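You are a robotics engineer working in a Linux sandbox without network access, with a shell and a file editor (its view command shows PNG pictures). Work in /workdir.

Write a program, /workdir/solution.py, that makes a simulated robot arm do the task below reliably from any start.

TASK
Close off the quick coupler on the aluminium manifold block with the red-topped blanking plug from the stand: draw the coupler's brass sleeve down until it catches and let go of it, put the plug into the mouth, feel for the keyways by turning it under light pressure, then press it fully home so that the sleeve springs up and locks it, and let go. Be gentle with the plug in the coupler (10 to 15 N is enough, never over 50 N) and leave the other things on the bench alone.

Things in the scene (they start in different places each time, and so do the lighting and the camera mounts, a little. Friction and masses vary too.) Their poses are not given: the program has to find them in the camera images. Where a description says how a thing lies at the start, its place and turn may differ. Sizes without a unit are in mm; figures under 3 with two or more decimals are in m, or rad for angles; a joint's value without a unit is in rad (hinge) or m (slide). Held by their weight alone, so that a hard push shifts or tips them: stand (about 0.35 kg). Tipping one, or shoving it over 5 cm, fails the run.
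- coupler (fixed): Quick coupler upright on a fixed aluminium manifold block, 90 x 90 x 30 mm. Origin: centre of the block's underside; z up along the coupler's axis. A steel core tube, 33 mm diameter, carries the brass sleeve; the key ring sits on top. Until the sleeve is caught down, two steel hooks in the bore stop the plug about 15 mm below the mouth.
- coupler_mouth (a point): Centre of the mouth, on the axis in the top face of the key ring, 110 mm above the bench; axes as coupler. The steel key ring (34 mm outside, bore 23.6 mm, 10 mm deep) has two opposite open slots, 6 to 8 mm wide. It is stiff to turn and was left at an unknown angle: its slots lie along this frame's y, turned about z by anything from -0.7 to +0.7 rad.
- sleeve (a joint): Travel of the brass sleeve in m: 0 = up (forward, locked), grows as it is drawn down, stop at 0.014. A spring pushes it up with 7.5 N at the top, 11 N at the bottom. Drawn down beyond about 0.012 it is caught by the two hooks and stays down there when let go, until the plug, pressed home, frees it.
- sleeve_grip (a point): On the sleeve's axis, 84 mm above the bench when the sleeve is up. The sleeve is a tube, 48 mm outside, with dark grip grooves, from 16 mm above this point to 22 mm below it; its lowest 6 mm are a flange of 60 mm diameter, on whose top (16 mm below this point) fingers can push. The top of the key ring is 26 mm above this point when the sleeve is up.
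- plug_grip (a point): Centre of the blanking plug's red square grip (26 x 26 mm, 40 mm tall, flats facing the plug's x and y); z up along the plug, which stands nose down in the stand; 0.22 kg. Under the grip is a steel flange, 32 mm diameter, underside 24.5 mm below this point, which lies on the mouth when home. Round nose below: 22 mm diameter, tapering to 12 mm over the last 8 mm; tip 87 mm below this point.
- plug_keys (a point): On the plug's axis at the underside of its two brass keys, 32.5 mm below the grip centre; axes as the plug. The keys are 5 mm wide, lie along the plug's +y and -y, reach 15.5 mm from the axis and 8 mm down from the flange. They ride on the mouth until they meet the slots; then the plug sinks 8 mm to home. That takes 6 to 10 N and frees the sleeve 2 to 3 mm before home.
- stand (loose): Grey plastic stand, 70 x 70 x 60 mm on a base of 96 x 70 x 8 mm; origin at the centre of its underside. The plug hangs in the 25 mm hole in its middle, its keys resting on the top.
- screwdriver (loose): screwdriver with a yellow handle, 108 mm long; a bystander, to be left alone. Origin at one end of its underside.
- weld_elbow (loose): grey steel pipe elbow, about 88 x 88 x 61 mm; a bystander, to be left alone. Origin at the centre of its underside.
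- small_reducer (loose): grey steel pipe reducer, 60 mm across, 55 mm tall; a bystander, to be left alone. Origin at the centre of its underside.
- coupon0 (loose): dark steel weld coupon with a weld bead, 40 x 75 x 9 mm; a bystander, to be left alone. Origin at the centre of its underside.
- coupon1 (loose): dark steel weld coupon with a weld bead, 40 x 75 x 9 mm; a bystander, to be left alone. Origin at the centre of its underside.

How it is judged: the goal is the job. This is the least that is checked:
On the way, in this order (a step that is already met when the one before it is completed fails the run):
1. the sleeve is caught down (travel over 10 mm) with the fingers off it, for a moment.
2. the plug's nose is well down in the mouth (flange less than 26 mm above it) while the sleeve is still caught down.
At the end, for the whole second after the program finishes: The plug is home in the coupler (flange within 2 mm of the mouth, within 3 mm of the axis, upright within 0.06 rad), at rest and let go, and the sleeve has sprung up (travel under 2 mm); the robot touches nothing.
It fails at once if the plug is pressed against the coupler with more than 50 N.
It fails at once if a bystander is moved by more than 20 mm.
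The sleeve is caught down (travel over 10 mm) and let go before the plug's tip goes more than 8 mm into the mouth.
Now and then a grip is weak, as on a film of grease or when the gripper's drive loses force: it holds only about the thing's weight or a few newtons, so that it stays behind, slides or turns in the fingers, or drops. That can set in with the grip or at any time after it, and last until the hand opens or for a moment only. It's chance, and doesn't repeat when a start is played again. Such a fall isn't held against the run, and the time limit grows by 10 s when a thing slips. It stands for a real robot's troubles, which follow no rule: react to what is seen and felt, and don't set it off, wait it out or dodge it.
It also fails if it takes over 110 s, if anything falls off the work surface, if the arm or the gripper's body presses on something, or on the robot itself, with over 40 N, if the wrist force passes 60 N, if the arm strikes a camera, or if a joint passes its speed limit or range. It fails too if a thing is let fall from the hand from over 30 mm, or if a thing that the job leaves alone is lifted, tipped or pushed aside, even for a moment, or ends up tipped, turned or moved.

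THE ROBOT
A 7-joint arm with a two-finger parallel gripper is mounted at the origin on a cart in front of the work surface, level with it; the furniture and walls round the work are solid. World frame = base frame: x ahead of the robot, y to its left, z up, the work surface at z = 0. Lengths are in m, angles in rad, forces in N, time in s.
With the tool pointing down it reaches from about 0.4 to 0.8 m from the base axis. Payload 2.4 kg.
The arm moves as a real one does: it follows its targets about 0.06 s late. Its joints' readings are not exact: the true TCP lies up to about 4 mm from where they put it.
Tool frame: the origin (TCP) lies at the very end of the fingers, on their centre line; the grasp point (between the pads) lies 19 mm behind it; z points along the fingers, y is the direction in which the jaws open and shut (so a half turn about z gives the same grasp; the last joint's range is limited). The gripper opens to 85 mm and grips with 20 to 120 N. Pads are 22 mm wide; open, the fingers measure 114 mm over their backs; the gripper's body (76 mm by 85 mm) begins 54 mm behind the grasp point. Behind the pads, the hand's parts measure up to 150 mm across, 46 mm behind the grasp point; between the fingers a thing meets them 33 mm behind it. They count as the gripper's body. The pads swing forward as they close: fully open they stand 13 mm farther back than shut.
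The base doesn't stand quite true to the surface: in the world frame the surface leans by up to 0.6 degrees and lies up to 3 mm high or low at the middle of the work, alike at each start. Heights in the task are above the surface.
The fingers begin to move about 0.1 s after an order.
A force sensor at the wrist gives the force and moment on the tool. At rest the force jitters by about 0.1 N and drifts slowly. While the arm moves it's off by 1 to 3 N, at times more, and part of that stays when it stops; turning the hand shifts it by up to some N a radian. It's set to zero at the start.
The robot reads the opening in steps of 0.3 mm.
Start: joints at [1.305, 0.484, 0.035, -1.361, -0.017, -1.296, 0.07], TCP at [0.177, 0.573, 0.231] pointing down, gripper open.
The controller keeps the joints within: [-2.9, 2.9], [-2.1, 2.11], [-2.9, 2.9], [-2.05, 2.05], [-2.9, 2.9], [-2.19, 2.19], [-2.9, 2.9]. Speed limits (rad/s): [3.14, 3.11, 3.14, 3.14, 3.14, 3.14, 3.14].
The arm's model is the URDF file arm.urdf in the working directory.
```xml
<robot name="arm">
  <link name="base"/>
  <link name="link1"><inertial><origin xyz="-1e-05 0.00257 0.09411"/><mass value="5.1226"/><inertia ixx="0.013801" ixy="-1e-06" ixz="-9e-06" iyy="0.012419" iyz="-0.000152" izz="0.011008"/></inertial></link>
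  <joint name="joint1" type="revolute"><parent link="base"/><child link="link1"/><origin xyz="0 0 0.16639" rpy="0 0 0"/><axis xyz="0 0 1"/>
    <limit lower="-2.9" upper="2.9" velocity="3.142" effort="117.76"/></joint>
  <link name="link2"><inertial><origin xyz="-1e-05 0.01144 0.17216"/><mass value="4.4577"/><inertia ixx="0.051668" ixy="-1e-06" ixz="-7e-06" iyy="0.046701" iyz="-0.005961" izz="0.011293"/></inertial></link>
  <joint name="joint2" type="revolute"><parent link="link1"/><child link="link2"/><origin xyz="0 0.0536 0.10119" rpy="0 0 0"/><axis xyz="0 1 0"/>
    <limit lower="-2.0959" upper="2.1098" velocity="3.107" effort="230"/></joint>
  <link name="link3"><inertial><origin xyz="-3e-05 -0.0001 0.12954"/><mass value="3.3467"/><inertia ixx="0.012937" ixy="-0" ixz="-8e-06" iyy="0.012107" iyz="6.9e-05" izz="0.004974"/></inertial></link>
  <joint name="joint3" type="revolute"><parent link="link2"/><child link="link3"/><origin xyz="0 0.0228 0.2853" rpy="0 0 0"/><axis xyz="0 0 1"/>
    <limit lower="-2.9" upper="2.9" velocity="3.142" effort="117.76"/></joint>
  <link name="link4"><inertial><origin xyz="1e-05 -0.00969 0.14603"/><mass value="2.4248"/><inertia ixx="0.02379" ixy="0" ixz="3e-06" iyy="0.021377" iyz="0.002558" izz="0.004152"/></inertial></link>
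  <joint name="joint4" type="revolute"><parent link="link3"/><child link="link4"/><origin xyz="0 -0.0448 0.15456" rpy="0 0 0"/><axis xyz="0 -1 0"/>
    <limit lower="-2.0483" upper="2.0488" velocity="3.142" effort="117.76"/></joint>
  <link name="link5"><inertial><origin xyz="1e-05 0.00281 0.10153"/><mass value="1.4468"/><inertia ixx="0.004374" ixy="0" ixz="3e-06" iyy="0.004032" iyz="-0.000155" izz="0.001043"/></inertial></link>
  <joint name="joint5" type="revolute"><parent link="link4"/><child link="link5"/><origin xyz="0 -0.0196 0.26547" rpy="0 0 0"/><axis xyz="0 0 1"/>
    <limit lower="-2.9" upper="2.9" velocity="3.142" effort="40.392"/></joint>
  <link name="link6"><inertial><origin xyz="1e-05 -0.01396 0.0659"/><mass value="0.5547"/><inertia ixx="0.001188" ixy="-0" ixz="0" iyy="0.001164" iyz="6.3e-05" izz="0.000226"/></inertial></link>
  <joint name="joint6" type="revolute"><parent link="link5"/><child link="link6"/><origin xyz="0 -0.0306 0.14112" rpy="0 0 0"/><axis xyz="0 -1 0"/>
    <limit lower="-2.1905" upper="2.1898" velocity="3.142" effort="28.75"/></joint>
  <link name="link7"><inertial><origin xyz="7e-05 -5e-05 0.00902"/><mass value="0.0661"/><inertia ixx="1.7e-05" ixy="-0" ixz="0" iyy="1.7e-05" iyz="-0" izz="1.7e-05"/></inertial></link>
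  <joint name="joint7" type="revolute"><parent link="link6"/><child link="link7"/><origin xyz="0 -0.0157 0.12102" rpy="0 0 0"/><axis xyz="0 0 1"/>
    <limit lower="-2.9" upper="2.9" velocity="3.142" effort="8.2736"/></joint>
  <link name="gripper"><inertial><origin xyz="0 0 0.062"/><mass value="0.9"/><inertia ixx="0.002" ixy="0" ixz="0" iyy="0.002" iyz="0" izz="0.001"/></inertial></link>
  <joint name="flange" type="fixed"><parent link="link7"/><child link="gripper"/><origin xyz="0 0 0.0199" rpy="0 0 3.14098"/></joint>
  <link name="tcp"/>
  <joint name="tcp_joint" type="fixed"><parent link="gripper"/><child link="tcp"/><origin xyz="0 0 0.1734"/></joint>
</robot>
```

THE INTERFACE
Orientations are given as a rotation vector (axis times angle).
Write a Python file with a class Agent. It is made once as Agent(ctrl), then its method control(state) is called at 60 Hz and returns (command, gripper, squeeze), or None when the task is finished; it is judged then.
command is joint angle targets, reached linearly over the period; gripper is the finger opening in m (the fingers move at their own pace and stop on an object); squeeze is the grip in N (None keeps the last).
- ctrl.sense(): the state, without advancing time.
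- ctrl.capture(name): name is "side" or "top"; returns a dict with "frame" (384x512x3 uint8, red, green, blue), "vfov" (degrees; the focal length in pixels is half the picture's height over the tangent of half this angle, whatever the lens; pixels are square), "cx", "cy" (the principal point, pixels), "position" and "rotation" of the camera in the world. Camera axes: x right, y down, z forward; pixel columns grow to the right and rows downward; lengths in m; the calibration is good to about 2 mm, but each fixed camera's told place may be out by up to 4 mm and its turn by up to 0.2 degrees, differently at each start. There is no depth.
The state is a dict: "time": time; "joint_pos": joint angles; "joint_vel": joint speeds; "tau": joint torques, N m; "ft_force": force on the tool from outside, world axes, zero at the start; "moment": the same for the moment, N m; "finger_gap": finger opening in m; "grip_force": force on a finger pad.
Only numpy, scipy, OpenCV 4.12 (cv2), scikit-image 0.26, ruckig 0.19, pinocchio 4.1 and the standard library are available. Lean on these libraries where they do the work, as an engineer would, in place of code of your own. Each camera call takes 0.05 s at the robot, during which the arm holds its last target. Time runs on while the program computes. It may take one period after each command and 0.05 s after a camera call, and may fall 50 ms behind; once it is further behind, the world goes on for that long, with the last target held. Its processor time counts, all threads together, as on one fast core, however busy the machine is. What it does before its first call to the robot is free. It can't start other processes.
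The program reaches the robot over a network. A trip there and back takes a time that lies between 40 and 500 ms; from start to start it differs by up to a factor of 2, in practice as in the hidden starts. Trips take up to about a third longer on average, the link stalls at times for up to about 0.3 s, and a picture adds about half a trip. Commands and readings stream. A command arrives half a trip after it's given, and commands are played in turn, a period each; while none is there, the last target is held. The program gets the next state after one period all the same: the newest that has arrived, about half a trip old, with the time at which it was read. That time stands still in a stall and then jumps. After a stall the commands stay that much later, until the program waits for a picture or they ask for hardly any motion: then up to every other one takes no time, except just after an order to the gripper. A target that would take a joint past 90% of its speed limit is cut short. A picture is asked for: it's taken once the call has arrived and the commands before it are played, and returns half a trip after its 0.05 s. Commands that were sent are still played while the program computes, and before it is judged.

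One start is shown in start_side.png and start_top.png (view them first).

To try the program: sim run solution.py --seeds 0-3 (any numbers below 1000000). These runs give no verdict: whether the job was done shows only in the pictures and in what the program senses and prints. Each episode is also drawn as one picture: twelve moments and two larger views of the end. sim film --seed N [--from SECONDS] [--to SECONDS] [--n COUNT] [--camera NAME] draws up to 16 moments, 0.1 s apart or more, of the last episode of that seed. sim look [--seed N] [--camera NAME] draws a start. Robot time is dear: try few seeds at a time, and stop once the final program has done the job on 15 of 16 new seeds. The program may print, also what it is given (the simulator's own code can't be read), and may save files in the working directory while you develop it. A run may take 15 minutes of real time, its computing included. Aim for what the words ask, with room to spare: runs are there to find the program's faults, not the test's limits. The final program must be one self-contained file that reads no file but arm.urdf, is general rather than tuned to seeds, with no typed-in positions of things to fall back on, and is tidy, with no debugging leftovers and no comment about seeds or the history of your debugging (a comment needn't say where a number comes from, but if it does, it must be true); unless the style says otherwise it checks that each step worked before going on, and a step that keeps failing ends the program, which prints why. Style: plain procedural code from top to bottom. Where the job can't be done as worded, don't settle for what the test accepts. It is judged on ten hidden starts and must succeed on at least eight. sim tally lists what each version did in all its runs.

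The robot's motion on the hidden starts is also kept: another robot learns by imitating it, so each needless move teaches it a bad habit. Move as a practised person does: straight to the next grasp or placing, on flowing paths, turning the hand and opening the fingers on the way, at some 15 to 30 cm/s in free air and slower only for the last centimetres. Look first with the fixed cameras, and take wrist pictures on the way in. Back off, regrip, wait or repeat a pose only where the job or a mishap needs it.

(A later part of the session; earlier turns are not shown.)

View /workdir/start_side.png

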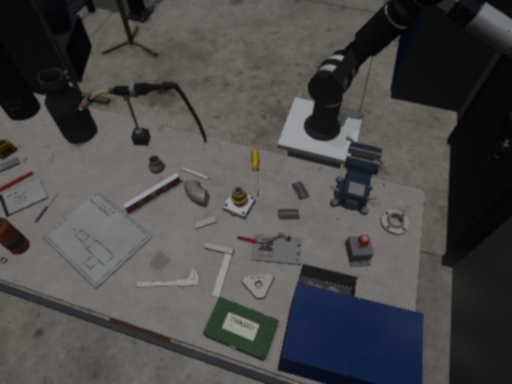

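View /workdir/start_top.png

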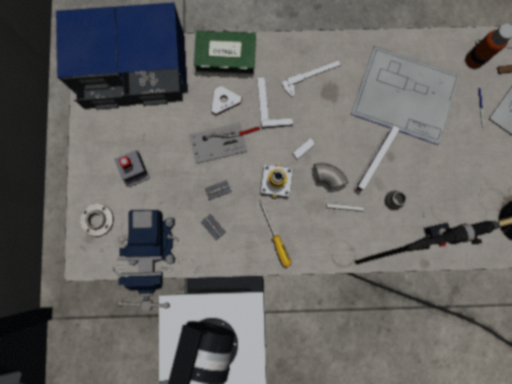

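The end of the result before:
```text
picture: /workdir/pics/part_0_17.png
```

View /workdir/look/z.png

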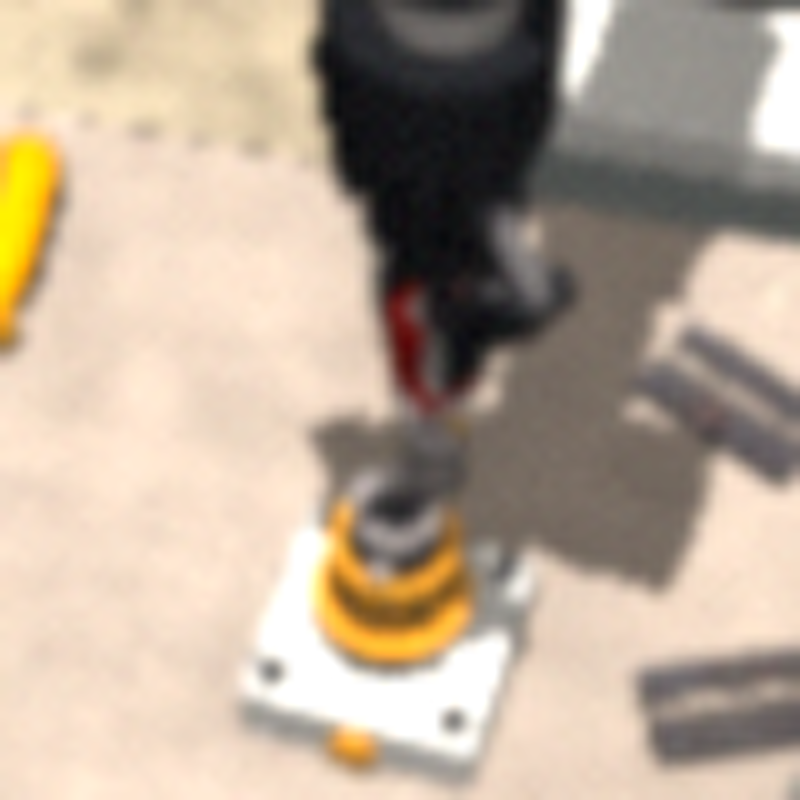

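```bash
cd /workdir; cat > solution.py <<'E'
"""Close off the quick coupler with the blanking plug.

The fixed cameras give the places of coupler and plug; the rest is done by feel.
Every step is a generator that yields one command per control period.
A hand pose is (x, y, z, yaw, tilt): the tool points down, tilted about the jaws' axis.
"""
from collections import deque
from types import SimpleNamespace

import cv2
import numpy as np
import pinocchio as pin
from ruckig import InputParameter, Ruckig, Trajectory
from scipy.optimize import least_squares
from scipy.spatial.transform import Rotation

cv2.setNumThreads(1)

DT = 1 / 60
JOINT_LIMITS = np.array([2.9, 2.1, 2.9, 2.05, 2.9, 2.19, 2.9]) - 0.005
WRIST_LENGTH = 0.314        # from joint 6 to the TCP
SENSOR_LENGTH = 0.193       # from the force sensor to the TCP

# The parts (m, rad).
MOUTH_Z = 0.110
STAND_Z = 0.060
SLEEVE_WIDTH = 0.0475
PLUG_WIDTH = 0.026
GRIP_TO_KEYS = 0.0325
NOSE_LENGTH = 0.0545        # from the keys' underside to the tip
PLUG_TOP_Z = STAND_Z + GRIP_TO_KEYS + 0.020
LYING_Z = 0.018             # the grip's centre when the plug lies on the bench
LYING_PITCH = 0.09          # its nose then points down by this much
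SLOT_RANGE = 0.76           # the slots lie within this angle of the block's y

# Heights of the TCP (m).
SLEEVE_GRASP_Z = 0.080
PLUG_GRASP_Z = 0.081
RIDE_Z = PLUG_GRASP_Z + MOUTH_Z - STAND_Z       # keys resting on the mouth
HOVER_Z = RIDE_Z + NOSE_LENGTH + 0.008          # tip just above the mouth
EMPTY_TRAVEL_Z = 0.165
LOADED_TRAVEL_Z = HOVER_Z + 0.025

# Finger openings (m), forces (N) and speeds (m/s, rad/s).
SLEEVE_OPENING = 0.070
PLUG_OPENING = 0.050
SLEEVE_SQUEEZE = 20
PLUG_SQUEEZE = 30
FEEL_FORCE = 10.5
PRESS_FORCE = 12.5
TRAVEL_SPEED = 0.28
TURN_SPEED = 0.28
GIVE = 0.0004               # sideways yielding speed per newton


class StepFailed(Exception):
    """A step cannot be done; the message says why."""


class PlugSlipped(Exception):
    """The plug is not, or no longer, properly in the fingers."""


# ---------------------------------------------------------------- seeing

CELL = 0.002
WORKSPACE = np.stack(np.meshgrid(np.arange(0.28, 0.86, CELL), np.arange(-0.56, 0.56, CELL),
                                 indexing="ij"), axis=-1)
SQUARE_YAWS = np.arange(-4, 4) * np.pi / 16


def wrapped(angle, near=0, period=2 * np.pi):
    """The angle, give or take whole periods, that lies closest to `near`."""
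    return near + (angle - near + period / 2) % period - period / 2


def direction(angle):
    return np.array([np.cos(angle), np.sin(angle)])


def bearing(xy):
    return np.arctan2(xy[1], xy[0])


def circle(radius, centre=(0, 0), corners=20):
    return centre + radius * direction(np.arange(corners) * 2 * np.pi / corners).T


def box(half):
    return np.array([[1, 1], [-1, 1], [-1, -1], [1, -1]]) * half


def prism(outline, *heights):
    return np.vstack([np.c_[outline, np.full(len(outline), z)] for z in heights])


def laid_down(points):
    """Points of the plug, given about its grip's centre, as it lies with its nose along x."""
    return points @ pin.rpy.rpyToMatrix(0, LYING_PITCH - np.pi / 2, 0).T + [0, 0, LYING_Z]


# Convex pieces in drawing order, each with the number of its (unknown) paint; 0 is the background.
COUPLER_SHAPE = [
    (1, prism(box(0.045), 0, 0.030)), (2, prism(box(0.045), 0.030)),
    *[(3, prism(circle(0.0045, bolt, 8), 0.033)) for bolt in box(0.035)],
    (4, prism(circle(0.0165), 0.030, 0.062)),
    (5, prism(circle(0.030), 0.062, 0.068)), (6, prism(circle(0.030), 0.068)),
    (7, prism(circle(0.024), 0.068, 0.094)),
    (5, prism(circle(0.024), 0.094, 0.100)), (6, prism(circle(0.024), 0.100)),
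    (8, prism(circle(0.017), 0.100, MOUTH_Z)), (9, prism(circle(0.017), MOUTH_Z)),
    (10, prism(circle(0.0118), MOUTH_Z))]
PLUG_SHAPE = [
    (1, prism(circle(0.016), PLUG_TOP_Z - 0.0445, PLUG_TOP_Z - 0.040)),
    (2, prism(box(0.012), PLUG_TOP_Z - 0.040, PLUG_TOP_Z)),
    (3, prism(box(0.012), PLUG_TOP_Z)), (4, prism(circle(0.009), PLUG_TOP_Z))]
STAND_SHAPE = [
    (1, prism(box([0.048, 0.035]), 0, 0.008)), (2, prism(box(0.035), 0.008, STAND_Z)),
    (3, prism(box(0.035), STAND_Z)), (4, prism(circle(0.015), STAND_Z + 0.008, PLUG_TOP_Z))]
LYING_SHAPE = [
    (1, laid_down(prism(circle(0.011, corners=8), -0.083, -0.020))),
    (2, laid_down(prism(box(0.013), -0.020, 0.020)))]
# The mixes of red, green and blue in which a shape is compared with a picture.
SHADE_CHANNELS = np.array([[0.33, 0.33, 0.33], [1, 0, -1]])
RED_CHANNELS = np.array([[1, -0.5, -0.5], [0, 0.15, 0.15]])


def take_pictures(ctrl):
    return [ctrl.capture("top"), ctrl.capture("side")]


def project(shot, points):
    """Pixel coordinates (column, row) of world points."""
    focal = shot["frame"].shape[0] / 2 / np.tan(np.radians(shot["vfov"]) / 2)
    local = (points - shot["position"]) @ Rotation.from_rotvec(shot["rotation"]).as_matrix()
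    return focal * local[..., :2] / local[..., 2:] + [shot["cx"], shot["cy"]]


def placed(points, pose):
    x, y, yaw = pose
    return points @ pin.rpy.rpyToMatrix(0, 0, yaw).T + [x, y, 0]


def balanced(shot):
    """The picture, scaled so that its middle, mostly bench, is mid grey."""
    rgb = shot["frame"].astype(np.float32)
    return rgb * (128 / np.median(rgb[120:300:4, 120:400:4], axis=(0, 1)))


def redness(shot):
    r, g, b = cv2.split(balanced(shot))
    return np.clip((r - g - 2 * np.abs(g - b)) / (r + 40), 0, 1)


def brassiness(shot):
    r, g, b = cv2.split(balanced(shot))
    return np.clip((g - b) / (r + 40), 0, 1)


def plan_view(shot, image, z, grid=WORKSPACE):
    """The image resampled on a level grid at height z."""
    pixels = project(shot, np.dstack([grid, np.full(grid.shape[:2], z)]))
    return cv2.remap(image, pixels.astype(np.float32), None, cv2.INTER_LINEAR)


def find_ring(shots, colour, z, radius):
    """Where both cameras see a ring of a colour at height z: its centre by each, or None."""
    span = np.arange(-15, 16) * CELL
    ring = (np.abs(np.hypot(*np.meshgrid(span, span)) - radius) < CELL).astype(np.float32)
    scores = []
    for shot in shots:
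        view = plan_view(shot, colour(shot), z)
        scores.append(cv2.filter2D(view, -1, ring / ring.sum()) - 2 * cv2.blur(view, (5, 5)))
    agreed = np.min([cv2.dilate(score, np.ones((11, 11))) for score in scores], axis=0)
    print("DBG score", agreed.max())
    if agreed.max() < 0.08:
        return None
    best = WORKSPACE[agreed == agreed.max()].mean(axis=0)
    near = np.abs(WORKSPACE - best).max(axis=-1) < 9 * CELL
    return [WORKSPACE[near][score[near].argmax()] for score in scores]


def paint_shares(shot, shape, pose, pixels):
    """How much of each pixel every paint covers, with edges as soft as the camera's."""
    shares = np.zeros((max(paint for paint, _ in shape) + 1, len(pixels)))
    shares[0] = 1
    for paint, points in shape:
        flat = project(shot, placed(points, pose))
        hull = flat[cv2.convexHull(flat.astype(np.float32), returnPoints=False)[:, 0]]
        edges = np.roll(hull, -1, axis=0) - hull
        normals = edges[:, ::-1] * [1, -1] / np.linalg.norm(edges, axis=1, keepdims=True)
        outside = (normals @ pixels.T - np.sum(normals * hull, axis=1, keepdims=True)).max(axis=0)
        opacity = 0.5 - 0.5 * np.tanh(0.85 * outside)
        shares *= 1 - opacity
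        shares[paint] += opacity
    return shares.T


def fit_shape(shot, shape, channels, guess, yaws=SQUARE_YAWS):
    """The (x, y, yaw) at which a shape best matches the picture, to a fraction of a pixel."""
    points = np.vstack([piece for _, piece in shape])
    outline = np.vstack([project(shot, placed(points, [*guess, yaw])) for yaw in yaws])
    mask = np.zeros(shot["frame"].shape[:2], np.uint8)
    cv2.fillConvexPoly(mask, cv2.convexHull(np.round(outline).astype(np.int32)), 1)
    rows, columns = np.nonzero(cv2.dilate(mask, np.ones((3, 3))))
    pixels = np.c_[columns, rows].astype(float)
    seen = shot["frame"][rows, columns] @ channels.T

    def misfit(pose):
        shares = paint_shares(shot, shape, pose, pixels)
        paints = np.linalg.solve(shares.T @ shares + 1e-3 * np.eye(shares.shape[1]), shares.T @ seen)
        return (shares @ paints - seen).ravel()

    def slopes(pose):
        here = misfit(pose)
        return np.stack([(misfit(pose + step) - here) / step.sum()
                         for step in np.diag([2e-4, 2e-4, 0.01])], axis=1)

    start = min(([*guess, yaw] for yaw in yaws), key=lambda pose: np.sum(misfit(pose) ** 2))
    return least_squares(misfit, start, slopes, x_scale=[0.001, 0.001, 0.05],
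                         loss="soft_l1", f_scale=8, ftol=1e-3, max_nfev=10).x


def locate_coupler(shots):
    """The coupler's (x, y, yaw) by each camera, or None."""
    guesses = find_ring(shots, brassiness, 0.102, 0.022)
    if guesses is None:
        return None
    return [fit_shape(shot, COUPLER_SHAPE, SHADE_CHANNELS, xy) for shot, xy in zip(shots, guesses)]


def locate_plug(shots):
    """The (x, y, yaw) by each camera of the plug hanging in its stand, or None."""
    guesses = find_ring(shots, redness, PLUG_TOP_Z, 0.012)
    if guesses is None:
        return None
    plugs = [fit_shape(shot, PLUG_SHAPE, RED_CHANNELS, xy) for shot, xy in zip(shots, guesses)]
    # The square grip does not show which way the keys lie: first try the way nearest the stand's y.
    stand_yaw = fit_shape(shots[0], STAND_SHAPE, SHADE_CHANNELS, plugs[0][:2])[2]
    print("DBG stand yaw", stand_yaw)
    plugs[0][2] = wrapped(plugs[0][2], np.clip(stand_yaw, -0.25, 0.25), np.pi / 2)
    return plugs


def locate_lying_plug(first, shot):
    """The (x, y, heading of the nose) of the plug on the bench, from what is new in the picture."""
    new_red = cv2.blur(plan_view(shot, redness(shot) - redness(first), LYING_Z), (11, 11))
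    if new_red.max() < 0.12:
        return None
    grip = WORKSPACE[new_red > 0.7 * new_red.max()].mean(axis=0)
    axis = fit_shape(shot, LYING_SHAPE[1:], RED_CHANNELS, grip, 2 * SQUARE_YAWS)
    change = cv2.GaussianBlur(np.abs(balanced(shot) - balanced(first)).sum(axis=-1), (0, 0), 1.5)
    headings = axis[2] + np.add.outer([0, np.pi], np.linspace(-0.3, 0.3, 7))
    noses = axis[:2] + direction(headings.ravel()).T[:, None] * np.arange(0.03, 0.08, CELL)[:, None]
    nose_side = plan_view(shot, change, 0.012, noses).sum(axis=1).argmax() // headings.shape[1]
    return fit_shape(shot, LYING_SHAPE, RED_CHANNELS, axis[:2], headings[nose_side])


def sleeve_travel(scene, shots):
    """How far the sleeve lies below where it was in the first pictures."""
    span = np.arange(-0.06, 0.06, CELL)
    travels = np.arange(-0.004, 0.0181, 0.001)
    match = np.zeros(len(travels))
    for first, shot, coupler in zip(scene.shots, shots, scene.couplers):
        grid = coupler[:2] + np.stack(np.meshgrid(span, span), axis=-1)
        before, now = (np.clip(rgb[..., 1] - rgb[..., 2], 0, None) for rgb in map(balanced, (first, shot)))
        pattern = plan_view(first, before - cv2.GaussianBlur(before, (0, 0), 3), 0.08, grid)
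        match += [np.sum(pattern * plan_view(shot, now, 0.08 - travel, grid)) for travel in travels]
    print("DBG travel seen", travels[match.argmax()])
    return travels[match.argmax()]


def survey(ctrl):
    """Find coupler and plug. `shift` takes a place seen by the top camera to the arm's frame."""
    shots = take_pictures(ctrl)
    couplers, plugs = locate_coupler(shots), locate_plug(shots)
    if couplers is None or plugs is None:
        raise StepFailed("the cameras do not find both the coupler and the plug")
    print("DBG", np.r_[couplers].ravel(), np.r_[plugs].ravel())
    # The top camera sees best how the two lie to each other; the side camera evens out its offset.
    disagreement = np.mean([(side - top)[:2] for top, side in (couplers, plugs)], axis=0)
    shift = 0.4 * np.clip(disagreement, -0.01, 0.01)
    return SimpleNamespace(shots=shots, couplers=couplers, plug=plugs[0], shift=shift,
                           mouth=couplers[0][:2] + shift,
                           block_yaw=wrapped(couplers[0][2], 0, np.pi / 2))


# ---------------------------------------------------------------- moving

MODEL = pin.buildModelFromUrdf("arm.urdf")
DATA = MODEL.createData()
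TCP = MODEL.getFrameId("tcp")
UP = np.array([0, 0, 1, 0, 0])


def pose_at(xy, z, yaw, tilt=0):
    return np.array([xy[0], xy[1], z, yaw, tilt])


def at_height(pose, z):
    return pose_at(pose, z, *pose[3:])


def tool_axes(pose):
    return pin.rpy.rpyToMatrix(np.pi, pose[4], pose[3])


def jaw_axis(yaw):
    return direction(yaw + np.pi / 2)


def hand_pose(joints, near_yaw):
    pin.framesForwardKinematics(MODEL, DATA, joints)
    frame = DATA.oMf[TCP]
    yaw = wrapped(bearing(frame.rotation[:, 1]) + np.pi / 2, near_yaw)
    return np.r_[frame.translation, yaw, np.arctan2(-frame.rotation[2, 0], -frame.rotation[2, 2])]


def joints_for(pose, joints, rest_swivel):
    """Inverse kinematics. Near the base, joint 3 swivels to keep the elbow off its limit."""
    wanted = tool_axes(pose)
    wrist_radius = np.linalg.norm(pose[:2] - WRIST_LENGTH * wanted[:2, 2])
    joints = joints.copy()
    joints[2] = rest_swivel - 0.11 * np.logaddexp(0, 70 * (0.468 - wrist_radius))
    others = [0, 1, 3, 4, 5, 6]
    for _ in range(3):
        jacobian = pin.computeFrameJacobian(MODEL, DATA, joints, TCP, pin.LOCAL_WORLD_ALIGNED)
        frame = pin.updateFramePlacement(MODEL, DATA, TCP)
        error = np.r_[pose[:3] - frame.translation, pin.log3(wanted @ frame.rotation.T)]
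        joints[others] += np.linalg.solve(jacobian[:, others], error)
    if np.any(np.abs(joints) > JOINT_LIMITS):
        raise StepFailed(f"the hand pose {pose.round(3)} is out of reach")
    return joints


def make_arm(state):
    """What is commanded (pose, gap, squeeze) and what is sensed (state, felt, wrenches)."""
    joints = np.array(state["joint_pos"])
    pose = hand_pose(joints, bearing(hand_pose(joints, 0))) * [1, 1, 1, 1, 0]
    return SimpleNamespace(joints=joints, rest_swivel=joints[2], start=pose.copy(),
                           pose=pose, sent=deque([pose.copy()], maxlen=2),
                           gap=0.085, squeeze=SLEEVE_SQUEEZE, holding=False,
                           state=state, stale=0, felt=pose.copy(),
                           wrenches=deque([np.zeros(6)], maxlen=30), zero=np.zeros(6))


def tick(arm):
    """Send the present targets and take in the next state."""
    arm.joints = joints_for(arm.pose, arm.joints, arm.rest_swivel)
    arm.sent.append(arm.pose.copy())
    state = yield arm.joints, arm.gap, arm.squeeze
    arm.stale = arm.stale + 1 if state["time"] == arm.state["time"] else 0
    arm.state = state
    arm.felt = hand_pose(np.array(state["joint_pos"]), arm.pose[3])
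    if not arm.stale:
        arm.wrenches.append(np.r_[state["ft_force"], state["moment"]])
    if arm.holding and state["finger_gap"] < PLUG_WIDTH - 0.003:
        raise PlugSlipped


def wrench(arm, samples=3):
    """Force and moment from outside, relative to the last zero."""
    return np.mean(list(arm.wrenches)[-samples:], axis=0) - arm.zero


def take_zero(arm, samples):
    arm.zero = arm.zero + wrench(arm, samples)


def periods(seconds):
    return range(round(seconds / DT))


def wait_until(arm, condition, seconds):
    for _ in periods(seconds):
        if condition():
            return True
        yield from tick(arm)
    return False


def settle(arm):
    """Hold still until the arm has caught up, and zero the force sensor."""
    for _ in periods(0.7):
        yield from tick(arm)
    take_zero(arm, 15)


def ramp(distance, speed):
    """The share of a distance covered at each period of a jerk-limited move."""
    distance = max(abs(distance), 1e-4)
    limits = InputParameter(1)
    limits.target_position = [distance]
    limits.max_velocity, limits.max_acceleration, limits.max_jerk = [speed], [0.7], [4.0]
    motion = Trajectory(1)
    Ruckig(1).calculate(limits, motion)
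    times = np.append(np.arange(DT, motion.duration, DT), motion.duration)
    return np.array([motion.at_time(t)[0][0] for t in times]) / distance


def move(arm, goal, speed=TRAVEL_SPEED):
    """A straight move."""
    start, step = arm.pose.copy(), goal - arm.pose
    for share in ramp(np.linalg.norm(step * [1, 1, 1, 0.2, 0.4]), speed):
        arm.pose = start + share * step
        yield from tick(arm)


def travel(arm, goal, height, clear_z, gap):
    """Up, round the base at a height and down to the goal, as one flowing path.

    The hand moves sideways, turns and sets its opening only above clear_z.
    """
    def polar(pose):
        return np.r_[np.hypot(*pose[:2]), bearing(pose), pose[2:]]

    def share(profile, period):
        return profile[min(period, len(profile) - 1)] if period >= 0 else 0

    start, start_gap = polar(arm.pose), arm.gap
    rise, drop = max(height - start[2], 0), height - goal[2]
    across = polar(goal) - start + (drop - rise) * UP
    length = np.linalg.norm(across * [1, start[0] + across[0] / 2, 1, 0.15, 0.4])
    up, over, down = ramp(rise, 0.22), ramp(length, TRAVEL_SPEED), ramp(drop, 0.18)
    over_from = np.sum(start[2] + rise * up < clear_z)
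    down_from = over_from + np.sum((1 - over) * length > 0.002) - np.sum(drop * down < 0.030)
    down_from = max(down_from, len(up))
    for period in range(max(over_from + len(over), down_from + len(down))):
        progress = share(over, period - over_from)
        radius, angle, z, yaw, tilt = start + progress * across
        z += rise * share(up, period) - drop * share(down, period - down_from)
        arm.pose = pose_at(radius * direction(angle), z, yaw, tilt)
        arm.gap = start_gap + (gap - start_gap) * min(2 * progress, 1)
        yield from tick(arm)
        if np.linalg.norm(wrench(arm)[:3]) > 40:
            raise StepFailed("the hand met something on its way")


def brake(arm):
    """Come smoothly to rest from the present motion."""
    stride = arm.sent[-1] - arm.sent[0]
    for share in np.linspace(1, 0, 15):
        arm.pose = arm.pose + share * stride
        yield from tick(arm)


def feel_down(arm, speed, lead):
    """One period of going down while yielding to sideways force.

    Once the target is `lead` ahead of the sensed height it only creeps on, which
    limits the force of a contact however late it is reported.
    """
    if arm.stale < 3:
        side = wrench(arm)[:2]
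        arm.pose[:2] += GIVE * DT * (side - np.clip(side, -0.3, 0.3))
        arm.pose[2] -= min(speed * DT, max(arm.pose[2] - arm.felt[2] + lead, 0.25 * speed * DT))
    yield from tick(arm)


def bear_down(arm, force):
    """One period of pressing with a steady force, following briskly if the support gives way."""
    speed = np.interp(wrench(arm)[2] - force, [-4, -2, 0, 10], [0.0055, 0.0005, 0, -0.0025])
    yield from feel_down(arm, speed, 0.0016)


def has_stopped(arm, heights):
    """Note the sensed height; True once it has been the same for as long as `heights` holds."""
    if not arm.stale:
        heights.append(arm.felt[2])
    return len(heights) == heights.maxlen and np.ptp(heights) < 0.0003


def let_go(arm, gap):
    """Open the fingers and wait until they are off the thing."""
    clear = min(arm.state["finger_gap"] + 0.002, gap - 0.002)
    arm.holding, arm.gap = False, gap
    if not (yield from wait_until(arm, lambda: arm.state["finger_gap"] > clear, 3)):
        raise StepFailed("the fingers do not open")


# ---------------------------------------------------------------- the sleeve

def close_on_sleeve(arm):
    """Close slowly; the finger that touches first tells where the sleeve's middle is."""
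    yaw = arm.pose[3]
    arm.squeeze = SLEEVE_SQUEEZE
    for period in periods(3):
        if arm.stale < 3:
            arm.gap = max(arm.gap - 0.028 * DT, SLEEVE_WIDTH - 0.008)
        yield from tick(arm)
        if period < 18:
            take_zero(arm, 6)
        lean = wrench(arm, 2)[3:5] @ direction(yaw)
        if abs(lean) > 0.25 or arm.state["grip_force"] > 10 or arm.state["finger_gap"] < SLEEVE_WIDTH:
            break
    offset = np.sign(lean) * max(arm.state["finger_gap"] - SLEEVE_WIDTH, 0) / 2
    offset += (arm.felt[:2] - arm.pose[:2]) @ jaw_axis(yaw)
    print("DBG sleeve offset", offset, arm.state["time"])
    arm.gap = SLEEVE_WIDTH - 0.008
    yield from move(arm, arm.pose + pose_at(offset * jaw_axis(yaw), 0, 0))
    if not (yield from wait_until(arm, lambda: abs(arm.state["finger_gap"] - SLEEVE_WIDTH) < 0.003, 1)):
        raise StepFailed("the fingers do not close on the sleeve")


def draw_sleeve(arm, free_travel):
    """Draw the gripped sleeve to its stop, then ease up. True if the spring does not follow."""
    slow_z = arm.pose[2] - free_travel
    while wrench(arm)[2] < 14:
        if arm.pose[2] < SLEEVE_GRASP_Z - 0.042:
            return False
        yield from feel_down(arm, np.interp(arm.pose[2] - slow_z, [0, 0.003], [0.008, 0.025]), 0.008)
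    print("DBG sleeve bottom", arm.felt, wrench(arm), arm.state["time"])
    yield from move(arm, at_height(arm.pose, arm.felt[2] + 0.0025))
    for _ in periods(1.5):
        if wrench(arm)[2] < 2.5:
            return True
        arm.pose[2] += 0.003 * DT
        yield from tick(arm)
    return False


def catch_sleeve(arm, scene, yaw):
    """Catch the sleeve down and let go. The grip also corrects the places seen, along the jaws."""
    yield from travel(arm, pose_at(scene.mouth, SLEEVE_GRASP_Z, yaw), EMPTY_TRAVEL_Z, 0, SLEEVE_OPENING)
    for free_travel in (0.012, 0, 0):
        yield from close_on_sleeve(arm)
        caught = yield from draw_sleeve(arm, free_travel)
        correction = jaw_axis(yaw) * ((arm.felt[:2] - scene.mouth) @ jaw_axis(yaw))
        scene.mouth, scene.shift = scene.mouth + correction, scene.shift + correction
        yield from let_go(arm, SLEEVE_WIDTH + 0.016)
        if caught:
            return
        print("The sleeve did not catch; drawing it again.")
        yield from move(arm, pose_at(scene.mouth, SLEEVE_GRASP_Z, yaw))
    raise StepFailed("the sleeve does not stay down")


# ---------------------------------------------------------------- bringing the plug

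def plan_turn(scene):
    """The yaw at which the plug enters, and the yaws to which it is then turned in search of the slots."""
    side = 1 if scene.plug[2] > scene.block_yaw else -1
    entry_yaw = scene.block_yaw + side * SLOT_RANGE
    return entry_yaw, [entry_yaw - side * (np.pi + 0.1), entry_yaw + side * 0.8]


def grip_plug(arm, squeeze=PLUG_SQUEEZE):
    """Close on the plug and check that it is held by the flats of its grip."""
    def gripped():
        return abs(arm.state["finger_gap"] - PLUG_WIDTH) < 0.0015 and arm.state["grip_force"] > 0.5

    arm.gap, arm.squeeze = PLUG_WIDTH - 0.008, squeeze
    arm.holding = yield from wait_until(arm, gripped, 1.5)
    if not arm.holding:
        raise PlugSlipped


def lower_until_stopped(arm, ride_z):
    """Lower the plug until it is borne. True if by its keys, False if by its tip."""
    heights = deque(maxlen=40)
    for period in periods(20):
        height, load = arm.pose[2] - ride_z, wrench(arm)
        if period < 24 and abs(load[2]) < 4:
            take_zero(arm, 12)
        if height < 0.033 and load[2] > 5:
            return True
        if has_stopped(arm, heights) and load[2] > 6:
            return False
        if height < -0.030:
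            break
        # Slow where the taper meets the mouth, slower before the keys do, and whenever it binds.
        speed = min(np.interp(height, [0.004, 0.009, 0.038, 0.044], [0.0048, 0.019, 0.019, 0.014]),
                    np.interp(load[2], [4, 9, 18], [0.019, 0, -0.003]),
                    np.interp(np.hypot(*load[:2]), [3, 8], [0.019, 0.002]))
        lead = np.interp(height, [0.002, 0.007, 0.038, 0.044], [0.0014, 0.0045, 0.0045, 0.0035])
        yield from feel_down(arm, speed, lead)
    raise StepFailed("the plug does not come to rest in the coupler")


def lower_plug(arm, to_tip):
    """Put the nose into the mouth until the keys rest on it. to_tip leads from the TCP to the tip."""
    aim = arm.pose.copy()
    ride_z = MOUTH_Z - NOSE_LENGTH - to_tip[2]
    for _ in range(5):
        entered = yield from lower_until_stopped(arm, ride_z)
        print("DBG contact", entered, arm.felt[2] - ride_z, arm.felt, wrench(arm), arm.state["time"])
        if entered:
            return
        # The moment tells where the tip stands on the rim; the mouth lies the other way.
        print("The tip met the rim; moving it over.")
        loaded = wrench(arm, 15) + arm.zero
        clear_z = max(arm.felt[2], ride_z + NOSE_LENGTH) + 0.005
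        yield from move(arm, at_height(arm.pose, clear_z))
        yield from settle(arm)
        force, moment = np.split(loaded - arm.zero, 2)
        moment = moment - np.cross(SENSOR_LENGTH * tool_axes(aim)[:, 2] + to_tip, force)
        contact = np.array([-moment[1], moment[0]]) / max(force[2], 4)
        print("DBG rim", contact, force)
        yield from move(arm, pose_at(aim[:2] - np.clip(1.1 * contact, -0.02, 0.02), clear_z, *aim[3:]))
    raise StepFailed("the plug does not enter the mouth")


def fetch_from_stand(arm, scene, entry_yaw):
    """Take the plug from the stand and put it into the mouth."""
    grasp = pose_at(scene.plug[:2] + scene.shift, PLUG_GRASP_Z, scene.plug[2])
    yield from travel(arm, grasp, EMPTY_TRAVEL_Z, MOUTH_Z + 0.012, PLUG_OPENING)
    yield from grip_plug(arm)
    yield from travel(arm, pose_at(scene.mouth, HOVER_Z, entry_yaw), LOADED_TRAVEL_Z,
                      PLUG_GRASP_Z + NOSE_LENGTH + 0.015, arm.gap)
    yield from lower_plug(arm, np.array([0, 0, STAND_Z - NOSE_LENGTH - PLUG_GRASP_Z]))


def fetch_from_bench(arm, scene, lying):
    """Pick up the fallen plug, tilt the hand until it hangs nose down, and leave it in the mouth."""
    centre, heading = lying[:2] + scene.shift, lying[2]
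    yaw = wrapped(heading, bearing(centre), np.pi)
    nose_way = np.sign(np.cos(heading - yaw))
    spot = centre - 0.002 * direction(heading)
    yield from travel(arm, pose_at(spot, 0.075, yaw), EMPTY_TRAVEL_Z, 0, 0.044)
    yield from settle(arm)
    while wrench(arm)[2] < 3 and arm.pose[2] > -0.015:
        yield from feel_down(arm, np.interp(arm.pose[2], [0.008, 0.016], [0.007, 0.018]), 0.004)
    print("DBG bench", arm.felt, wrench(arm))
    if arm.felt[2] > 0.020:
        yield from move(arm, at_height(arm.pose, EMPTY_TRAVEL_Z))
        raise StepFailed("the fallen plug lies where the fingers cannot get at it")
    # The pads swing forward by 2 mm as they close.
    bench_z = min(arm.felt[2] + 0.002, 0.006)
    yield from move(arm, at_height(arm.pose, arm.felt[2] + 0.004))
    yield from grip_plug(arm, 2 * PLUG_SQUEEZE)
    nose = np.r_[np.cos(LYING_PITCH) * direction(heading), -np.sin(LYING_PITCH)]
    tip = np.r_[centre, bench_z + LYING_Z] + (GRIP_TO_KEYS + NOSE_LENGTH) * nose
    tip_in_hand = tool_axes(arm.pose).T @ (tip - np.r_[spot, arm.pose[2]])

    # The wrist swings out towards the stand, where there is room.
    yaw = wrapped(bearing(nose_way * (scene.plug[:2] - scene.mouth)), bearing(scene.mouth))
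    hover = pose_at(scene.mouth, MOUTH_Z + 0.014, yaw, nose_way * (np.pi / 2 - LYING_PITCH))
    to_tip = tool_axes(hover) @ tip_in_hand
    hover[:3] -= to_tip
    yield from travel(arm, pose_at(hover, hover[2] + 0.02, yaw), hover[2] + 0.02, EMPTY_TRAVEL_Z, arm.gap)
    yield from move(arm, hover + 0.01 * UP)
    yield from move(arm, hover)
    yield from settle(arm)
    yield from lower_plug(arm, to_tip - [0, 0, 0.004])
    arm.pose[2] = arm.felt[2]
    yield from let_go(arm, PLUG_OPENING)


def grip_in_coupler(arm, scene):
    """Take hold, from above, of the plug that stands in the mouth."""
    if arm.pose[4] == 0 and np.linalg.norm(arm.pose[:2] - scene.mouth) < 0.012:
        yield from move(arm, at_height(arm.pose, RIDE_Z), 0.1)
    else:
        yaw = arm.pose[3] if arm.pose[4] else plan_turn(scene)[0]
        yield from travel(arm, pose_at(scene.mouth, RIDE_Z, yaw), LOADED_TRAVEL_Z, HOVER_Z, PLUG_OPENING)
    yield from settle(arm)
    yield from grip_plug(arm)


def find_plug_again(ctrl, arm, scene):
    """After a slip, say where the plug is: "stand", "coupler", or "bench" and its pose there."""
    lost_at, was_upright = arm.felt.copy(), arm.holding and arm.pose[4] == 0
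    print("DBG lost", lost_at, arm.state["time"])
    arm.holding, arm.gap = False, PLUG_OPENING
    yield from brake(arm)
    yield from let_go(arm, PLUG_OPENING)
    # A plug that leaves the fingers with its nose in a hole stays in it.
    for place, xy, highest in (("stand", scene.plug[:2] + scene.shift, EMPTY_TRAVEL_Z),
                               ("coupler", scene.mouth, HOVER_Z)):
        if was_upright and np.linalg.norm(lost_at[:2] - xy) < 0.008 and lost_at[2] < highest:
            return place, None

    yield from travel(arm, arm.start, arm.start[2], HOVER_Z, PLUG_OPENING)
    shots = take_pictures(ctrl)
    standing = find_ring(shots, redness, PLUG_TOP_Z + MOUTH_Z - STAND_Z, 0.012)
    if standing is not None and np.linalg.norm(standing[0] - scene.mouth) < 0.015:
        return "coupler", None
    plugs = locate_plug(shots)
    if plugs is not None and np.linalg.norm(plugs[0][:2] - scene.plug[:2]) < 0.04:
        scene.plug = plugs[0]
        return "stand", None
    lying = locate_lying_plug(scene.shots[0], shots[0])
    print("DBG lying", lying)
    if lying is None or np.linalg.norm(lying[:2] - scene.plug[:2]) < 0.045:
        raise StepFailed("the plug fell and is not to be seen on the bench")
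    return "bench", lying


def bring_plug(ctrl, arm, scene):
    """End with the plug held from above, its keys on the mouth. Returns the yaws to turn it to."""
    place, lying = "stand", None
    for _ in range(4):
        try:
            if place == "stand":
                entry_yaw, ends = plan_turn(scene)
                yield from fetch_from_stand(arm, scene, entry_yaw)
                return ends
            if place == "bench":
                yield from fetch_from_bench(arm, scene, lying)
            yield from grip_in_coupler(arm, scene)
            side = np.sign(arm.pose[3] - scene.block_yaw)
            return [arm.pose[3] - side * (np.pi + 0.1), arm.pose[3] + side * 0.8]
        except PlugSlipped:
            place, lying = yield from find_plug_again(ctrl, arm, scene)
            print(f"The plug slipped; taking it up again from the {place}.")
    raise StepFailed("the plug keeps slipping from the fingers")


# ---------------------------------------------------------------- locking the plug

def press_until_still(arm, force):
    """Press until the hand goes no farther, yielding to any twist from the slots."""
    heights = deque(maxlen=10)
    for _ in periods(15):
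        twist = wrench(arm)[5]
        arm.pose[3] += np.clip(0.8 * (twist - np.clip(twist, -0.1, 0.1)), -0.15, 0.15) * DT
        yield from bear_down(arm, force)
        if has_stopped(arm, heights) and wrench(arm)[2] > force - 1.5:
            return
        if arm.felt[2] < RIDE_Z - 0.035:
            break
    raise StepFailed("the plug finds no support in the coupler")


def feel_for_slots(arm, ends, wary):
    """Turn under light pressure towards each yaw in `ends`, until the hand sinks or is checked.

    Ends that are reached are taken off the list. A wary turn starts slowly, in case
    the keys are in the slots already.
    """
    start = arm.felt.copy()
    print("DBG ride", start[2] - RIDE_Z, arm.state["time"])
    while ends:
        way = np.sign(ends[0] - arm.pose[3])
        for _ in periods(30):
            if arm.state["finger_gap"] > PLUG_WIDTH + 0.002:
                raise PlugSlipped
            if arm.felt[2] < start[2] - 0.0012 or way * wrench(arm)[5] < -0.2:
                print("DBG drop", arm.felt, wrench(arm), arm.state["time"])
                return
            if way * (ends[0] - arm.pose[3]) <= 0 or -way * arm.joints[6] > JOINT_LIMITS[6] - 0.05:
                break
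            # The pressure fades as the keys reach the slots: ease off the turn with it.
            pace = np.interp(wrench(arm)[2], [5, 8], [0.15, 1])
            if wary and abs(arm.pose[3] - start[3]) < 0.12:
                pace = min(pace, 0.4)
            if way * (arm.pose[3] - arm.felt[3]) < 0.08:
                arm.pose[3] += way * pace * TURN_SPEED * DT
            yield from bear_down(arm, FEEL_FORCE)
        ends.pop(0)
    raise StepFailed("the keys do not find the slots")


def lock_plug(ctrl, arm, scene, ends):
    """Find the slots and press the plug home, until the sleeve is seen to have sprung up.

    A hand that sinks may only be sliding on the plug, so feel alone does not settle it.
    """
    def locked():
        return sleeve_travel(scene, take_pictures(ctrl)) < 0.005

    for attempt in range(5):
        try:
            yield from press_until_still(arm, FEEL_FORCE)
            low = arm.felt[2] < RIDE_Z - 0.004
            if not (low and attempt == 0 and locked()):
                yield from feel_for_slots(arm, ends, wary=low)
            z = arm.felt[2]
            yield from press_until_still(arm, PRESS_FORCE + 1.5 * attempt)
            print("DBG home", z - arm.felt[2], arm.felt, wrench(arm), arm.state["time"])
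            arm.pose[2] = (arm.pose[2] + arm.felt[2]) / 2
            yield from tick(arm)
            if locked():
                return
            print("The sleeve is still down; feeling on.")
        except PlugSlipped:
            print("The plug turned in the fingers; gripping it afresh.")
            arm.pose[2] = arm.felt[2]
            yield from let_go(arm, PLUG_OPENING)
            yield from move(arm, pose_at(arm.pose, RIDE_Z, arm.pose[3] - 0.2 * np.sign(ends[0] - arm.pose[3])))
            yield from grip_plug(arm)
    raise StepFailed("the sleeve does not spring up")


# ---------------------------------------------------------------- the job

def job(ctrl, arm):
    scene = survey(ctrl)
    # With the jaws nearly as they will be at the entry, the grip on the sleeve centres the plug too.
    # They stay mostly across the bench, where the hand has most room.
    sleeve_yaw = np.clip(0.75 * plan_turn(scene)[0] + 0.25 * scene.plug[2], -0.75, 0.75)
    yield from catch_sleeve(arm, scene, sleeve_yaw)
    print("DBG mouth", scene.mouth)
    ends = yield from bring_plug(ctrl, arm, scene)
    yield from lock_plug(ctrl, arm, scene, ends)
    yield from let_go(arm, PLUG_OPENING)
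    yield from move(arm, at_height(arm.pose, HOVER_Z))
    print("Done: the plug is home and the sleeve is up.")


class Agent:
    def __init__(self, ctrl):
        self.ctrl = ctrl
        self.steps = None

    def control(self, state):
        try:
            if self.steps is None:
                self.steps = job(self.ctrl, make_arm(state))
                return next(self.steps)
            return self.steps.send(state)
        except StepFailed as reason:
            print(f"Giving up: {reason}.")
        except PlugSlipped:
            print("Giving up: the plug cannot be gripped again in the coupler.")
        except StopIteration:
            pass
        return None
E
cat > off.py <<'E'
from solution import *
import pickle,glob,time,solution
np.set_printoptions(precision=3,suppress=True,linewidth=200)
o=[]
for n in (8618,319,3376):
    L,sh=pickle.load(open(f'logs/r{n}.pkl','rb')); t=time.time()
    print(find_ring(sh[-2:], redness, .1625, 0.012),locate_plug(sh[-2:]))
    p=locate_lying_plug(sh[0],sh[-2]); print(p,time.time()-t); s=sh[-2]
    im=cv2.resize(s['frame'][:,:,::-1],None,fx=6,fy=6,interpolation=cv2.INTER_CUBIC)
    for _,pts in LYING_SHAPE: cv2.polylines(im,[cv2.convexHull(((project(s,placed(pts,p))+.5)*6).astype(np.int32))],True,(0,255,0))
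    u,v=(project(s,np.r_[p[:2],0])*6).astype(int); o.append(im[v-220:v+220,u-220:u+220])
cv2.imwrite('look/z.png',np.hstack(o))
for f in sorted(glob.glob('logs/r*.pkl')):
    L,sh=pickle.load(open(f,'rb')); h=L[:,0]>14; print(f,locate_plug(sh[:2])[0], 'maxMz',np.abs(L[h,14]).max())
E
python3 off.py | grep -v score
```

View /workdir/look/z.png

```text
DBG stand yaw 0.16808332686494865
None [array([ 0.622, -0.116, -0.362]), array([ 0.638, -0.114, -0.499])]
[ 0.625 -0.109  2.97 ] 0.18390965461730957
DBG stand yaw 0.09785480260985956
[array([ 0.618, -0.114]), array([ 0.642, -0.09 ])] [array([ 0.555, -0.083,  0.061]), array([ 0.581, -0.078,  0.267])]
[ 0.56  -0.083  1.885] 0.1815018653869629
DBG stand yaw -0.6186803773414133
None [array([ 0.644, -0.125, -0.25 ]), array([ 0.65, -0.13, -0.73])]
[ 0.461  0.082 -0.722] 0.1609489917755127
DBG stand yaw -0.11018486981582987
logs/r319.pkl [ 0.48   0.187 -0.044] maxMz 0.015619008895255967
DBG stand yaw 0.3099099888961556
logs/r3376.pkl [ 0.482 -0.115 -0.049] maxMz 0.017343853117652464
DBG stand yaw 0.22750493009514441
logs/r3492.pkl [ 0.479 -0.039  0.481] maxMz 0.07923318634890823
DBG stand yaw -0.3274188129414143
logs/r3708.pkl [ 0.628  0.232 -0.369] maxMz 0.1414070871385821
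DBG stand yaw 0.014739782723170562
logs/r4432.pkl [ 0.514  0.113 -0.432] maxMz 0.04832279717828142
DBG stand yaw -0.3439789346787734
logs/r490.pkl [ 0.437 -0.19  -0.735] maxMz 0.03924878986324727
DBG stand yaw -0.23760493096437915
logs/r6208.pkl [ 0.576  0.3   -0.057] maxMz 0.049530952741204545
DBG stand yaw 0.14991375175632546
logs/r6525.pkl [ 0.486 -0.094  0.271] maxMz 0.05432231191649927
DBG stand yaw 0.22601579402862995
logs/r7545.pkl [0.604 0.248 0.628] maxMz 0.03475853915254465
DBG stand yaw 0.39968940792286106
logs/r8618.pkl [0.572 0.225 0.482] maxMz 0.015426190293378932
DBG stand yaw -0.24443680380050595
logs/r8834.pkl [ 0.396 -0.142 -0.327] maxMz 0.044027864524789684
```

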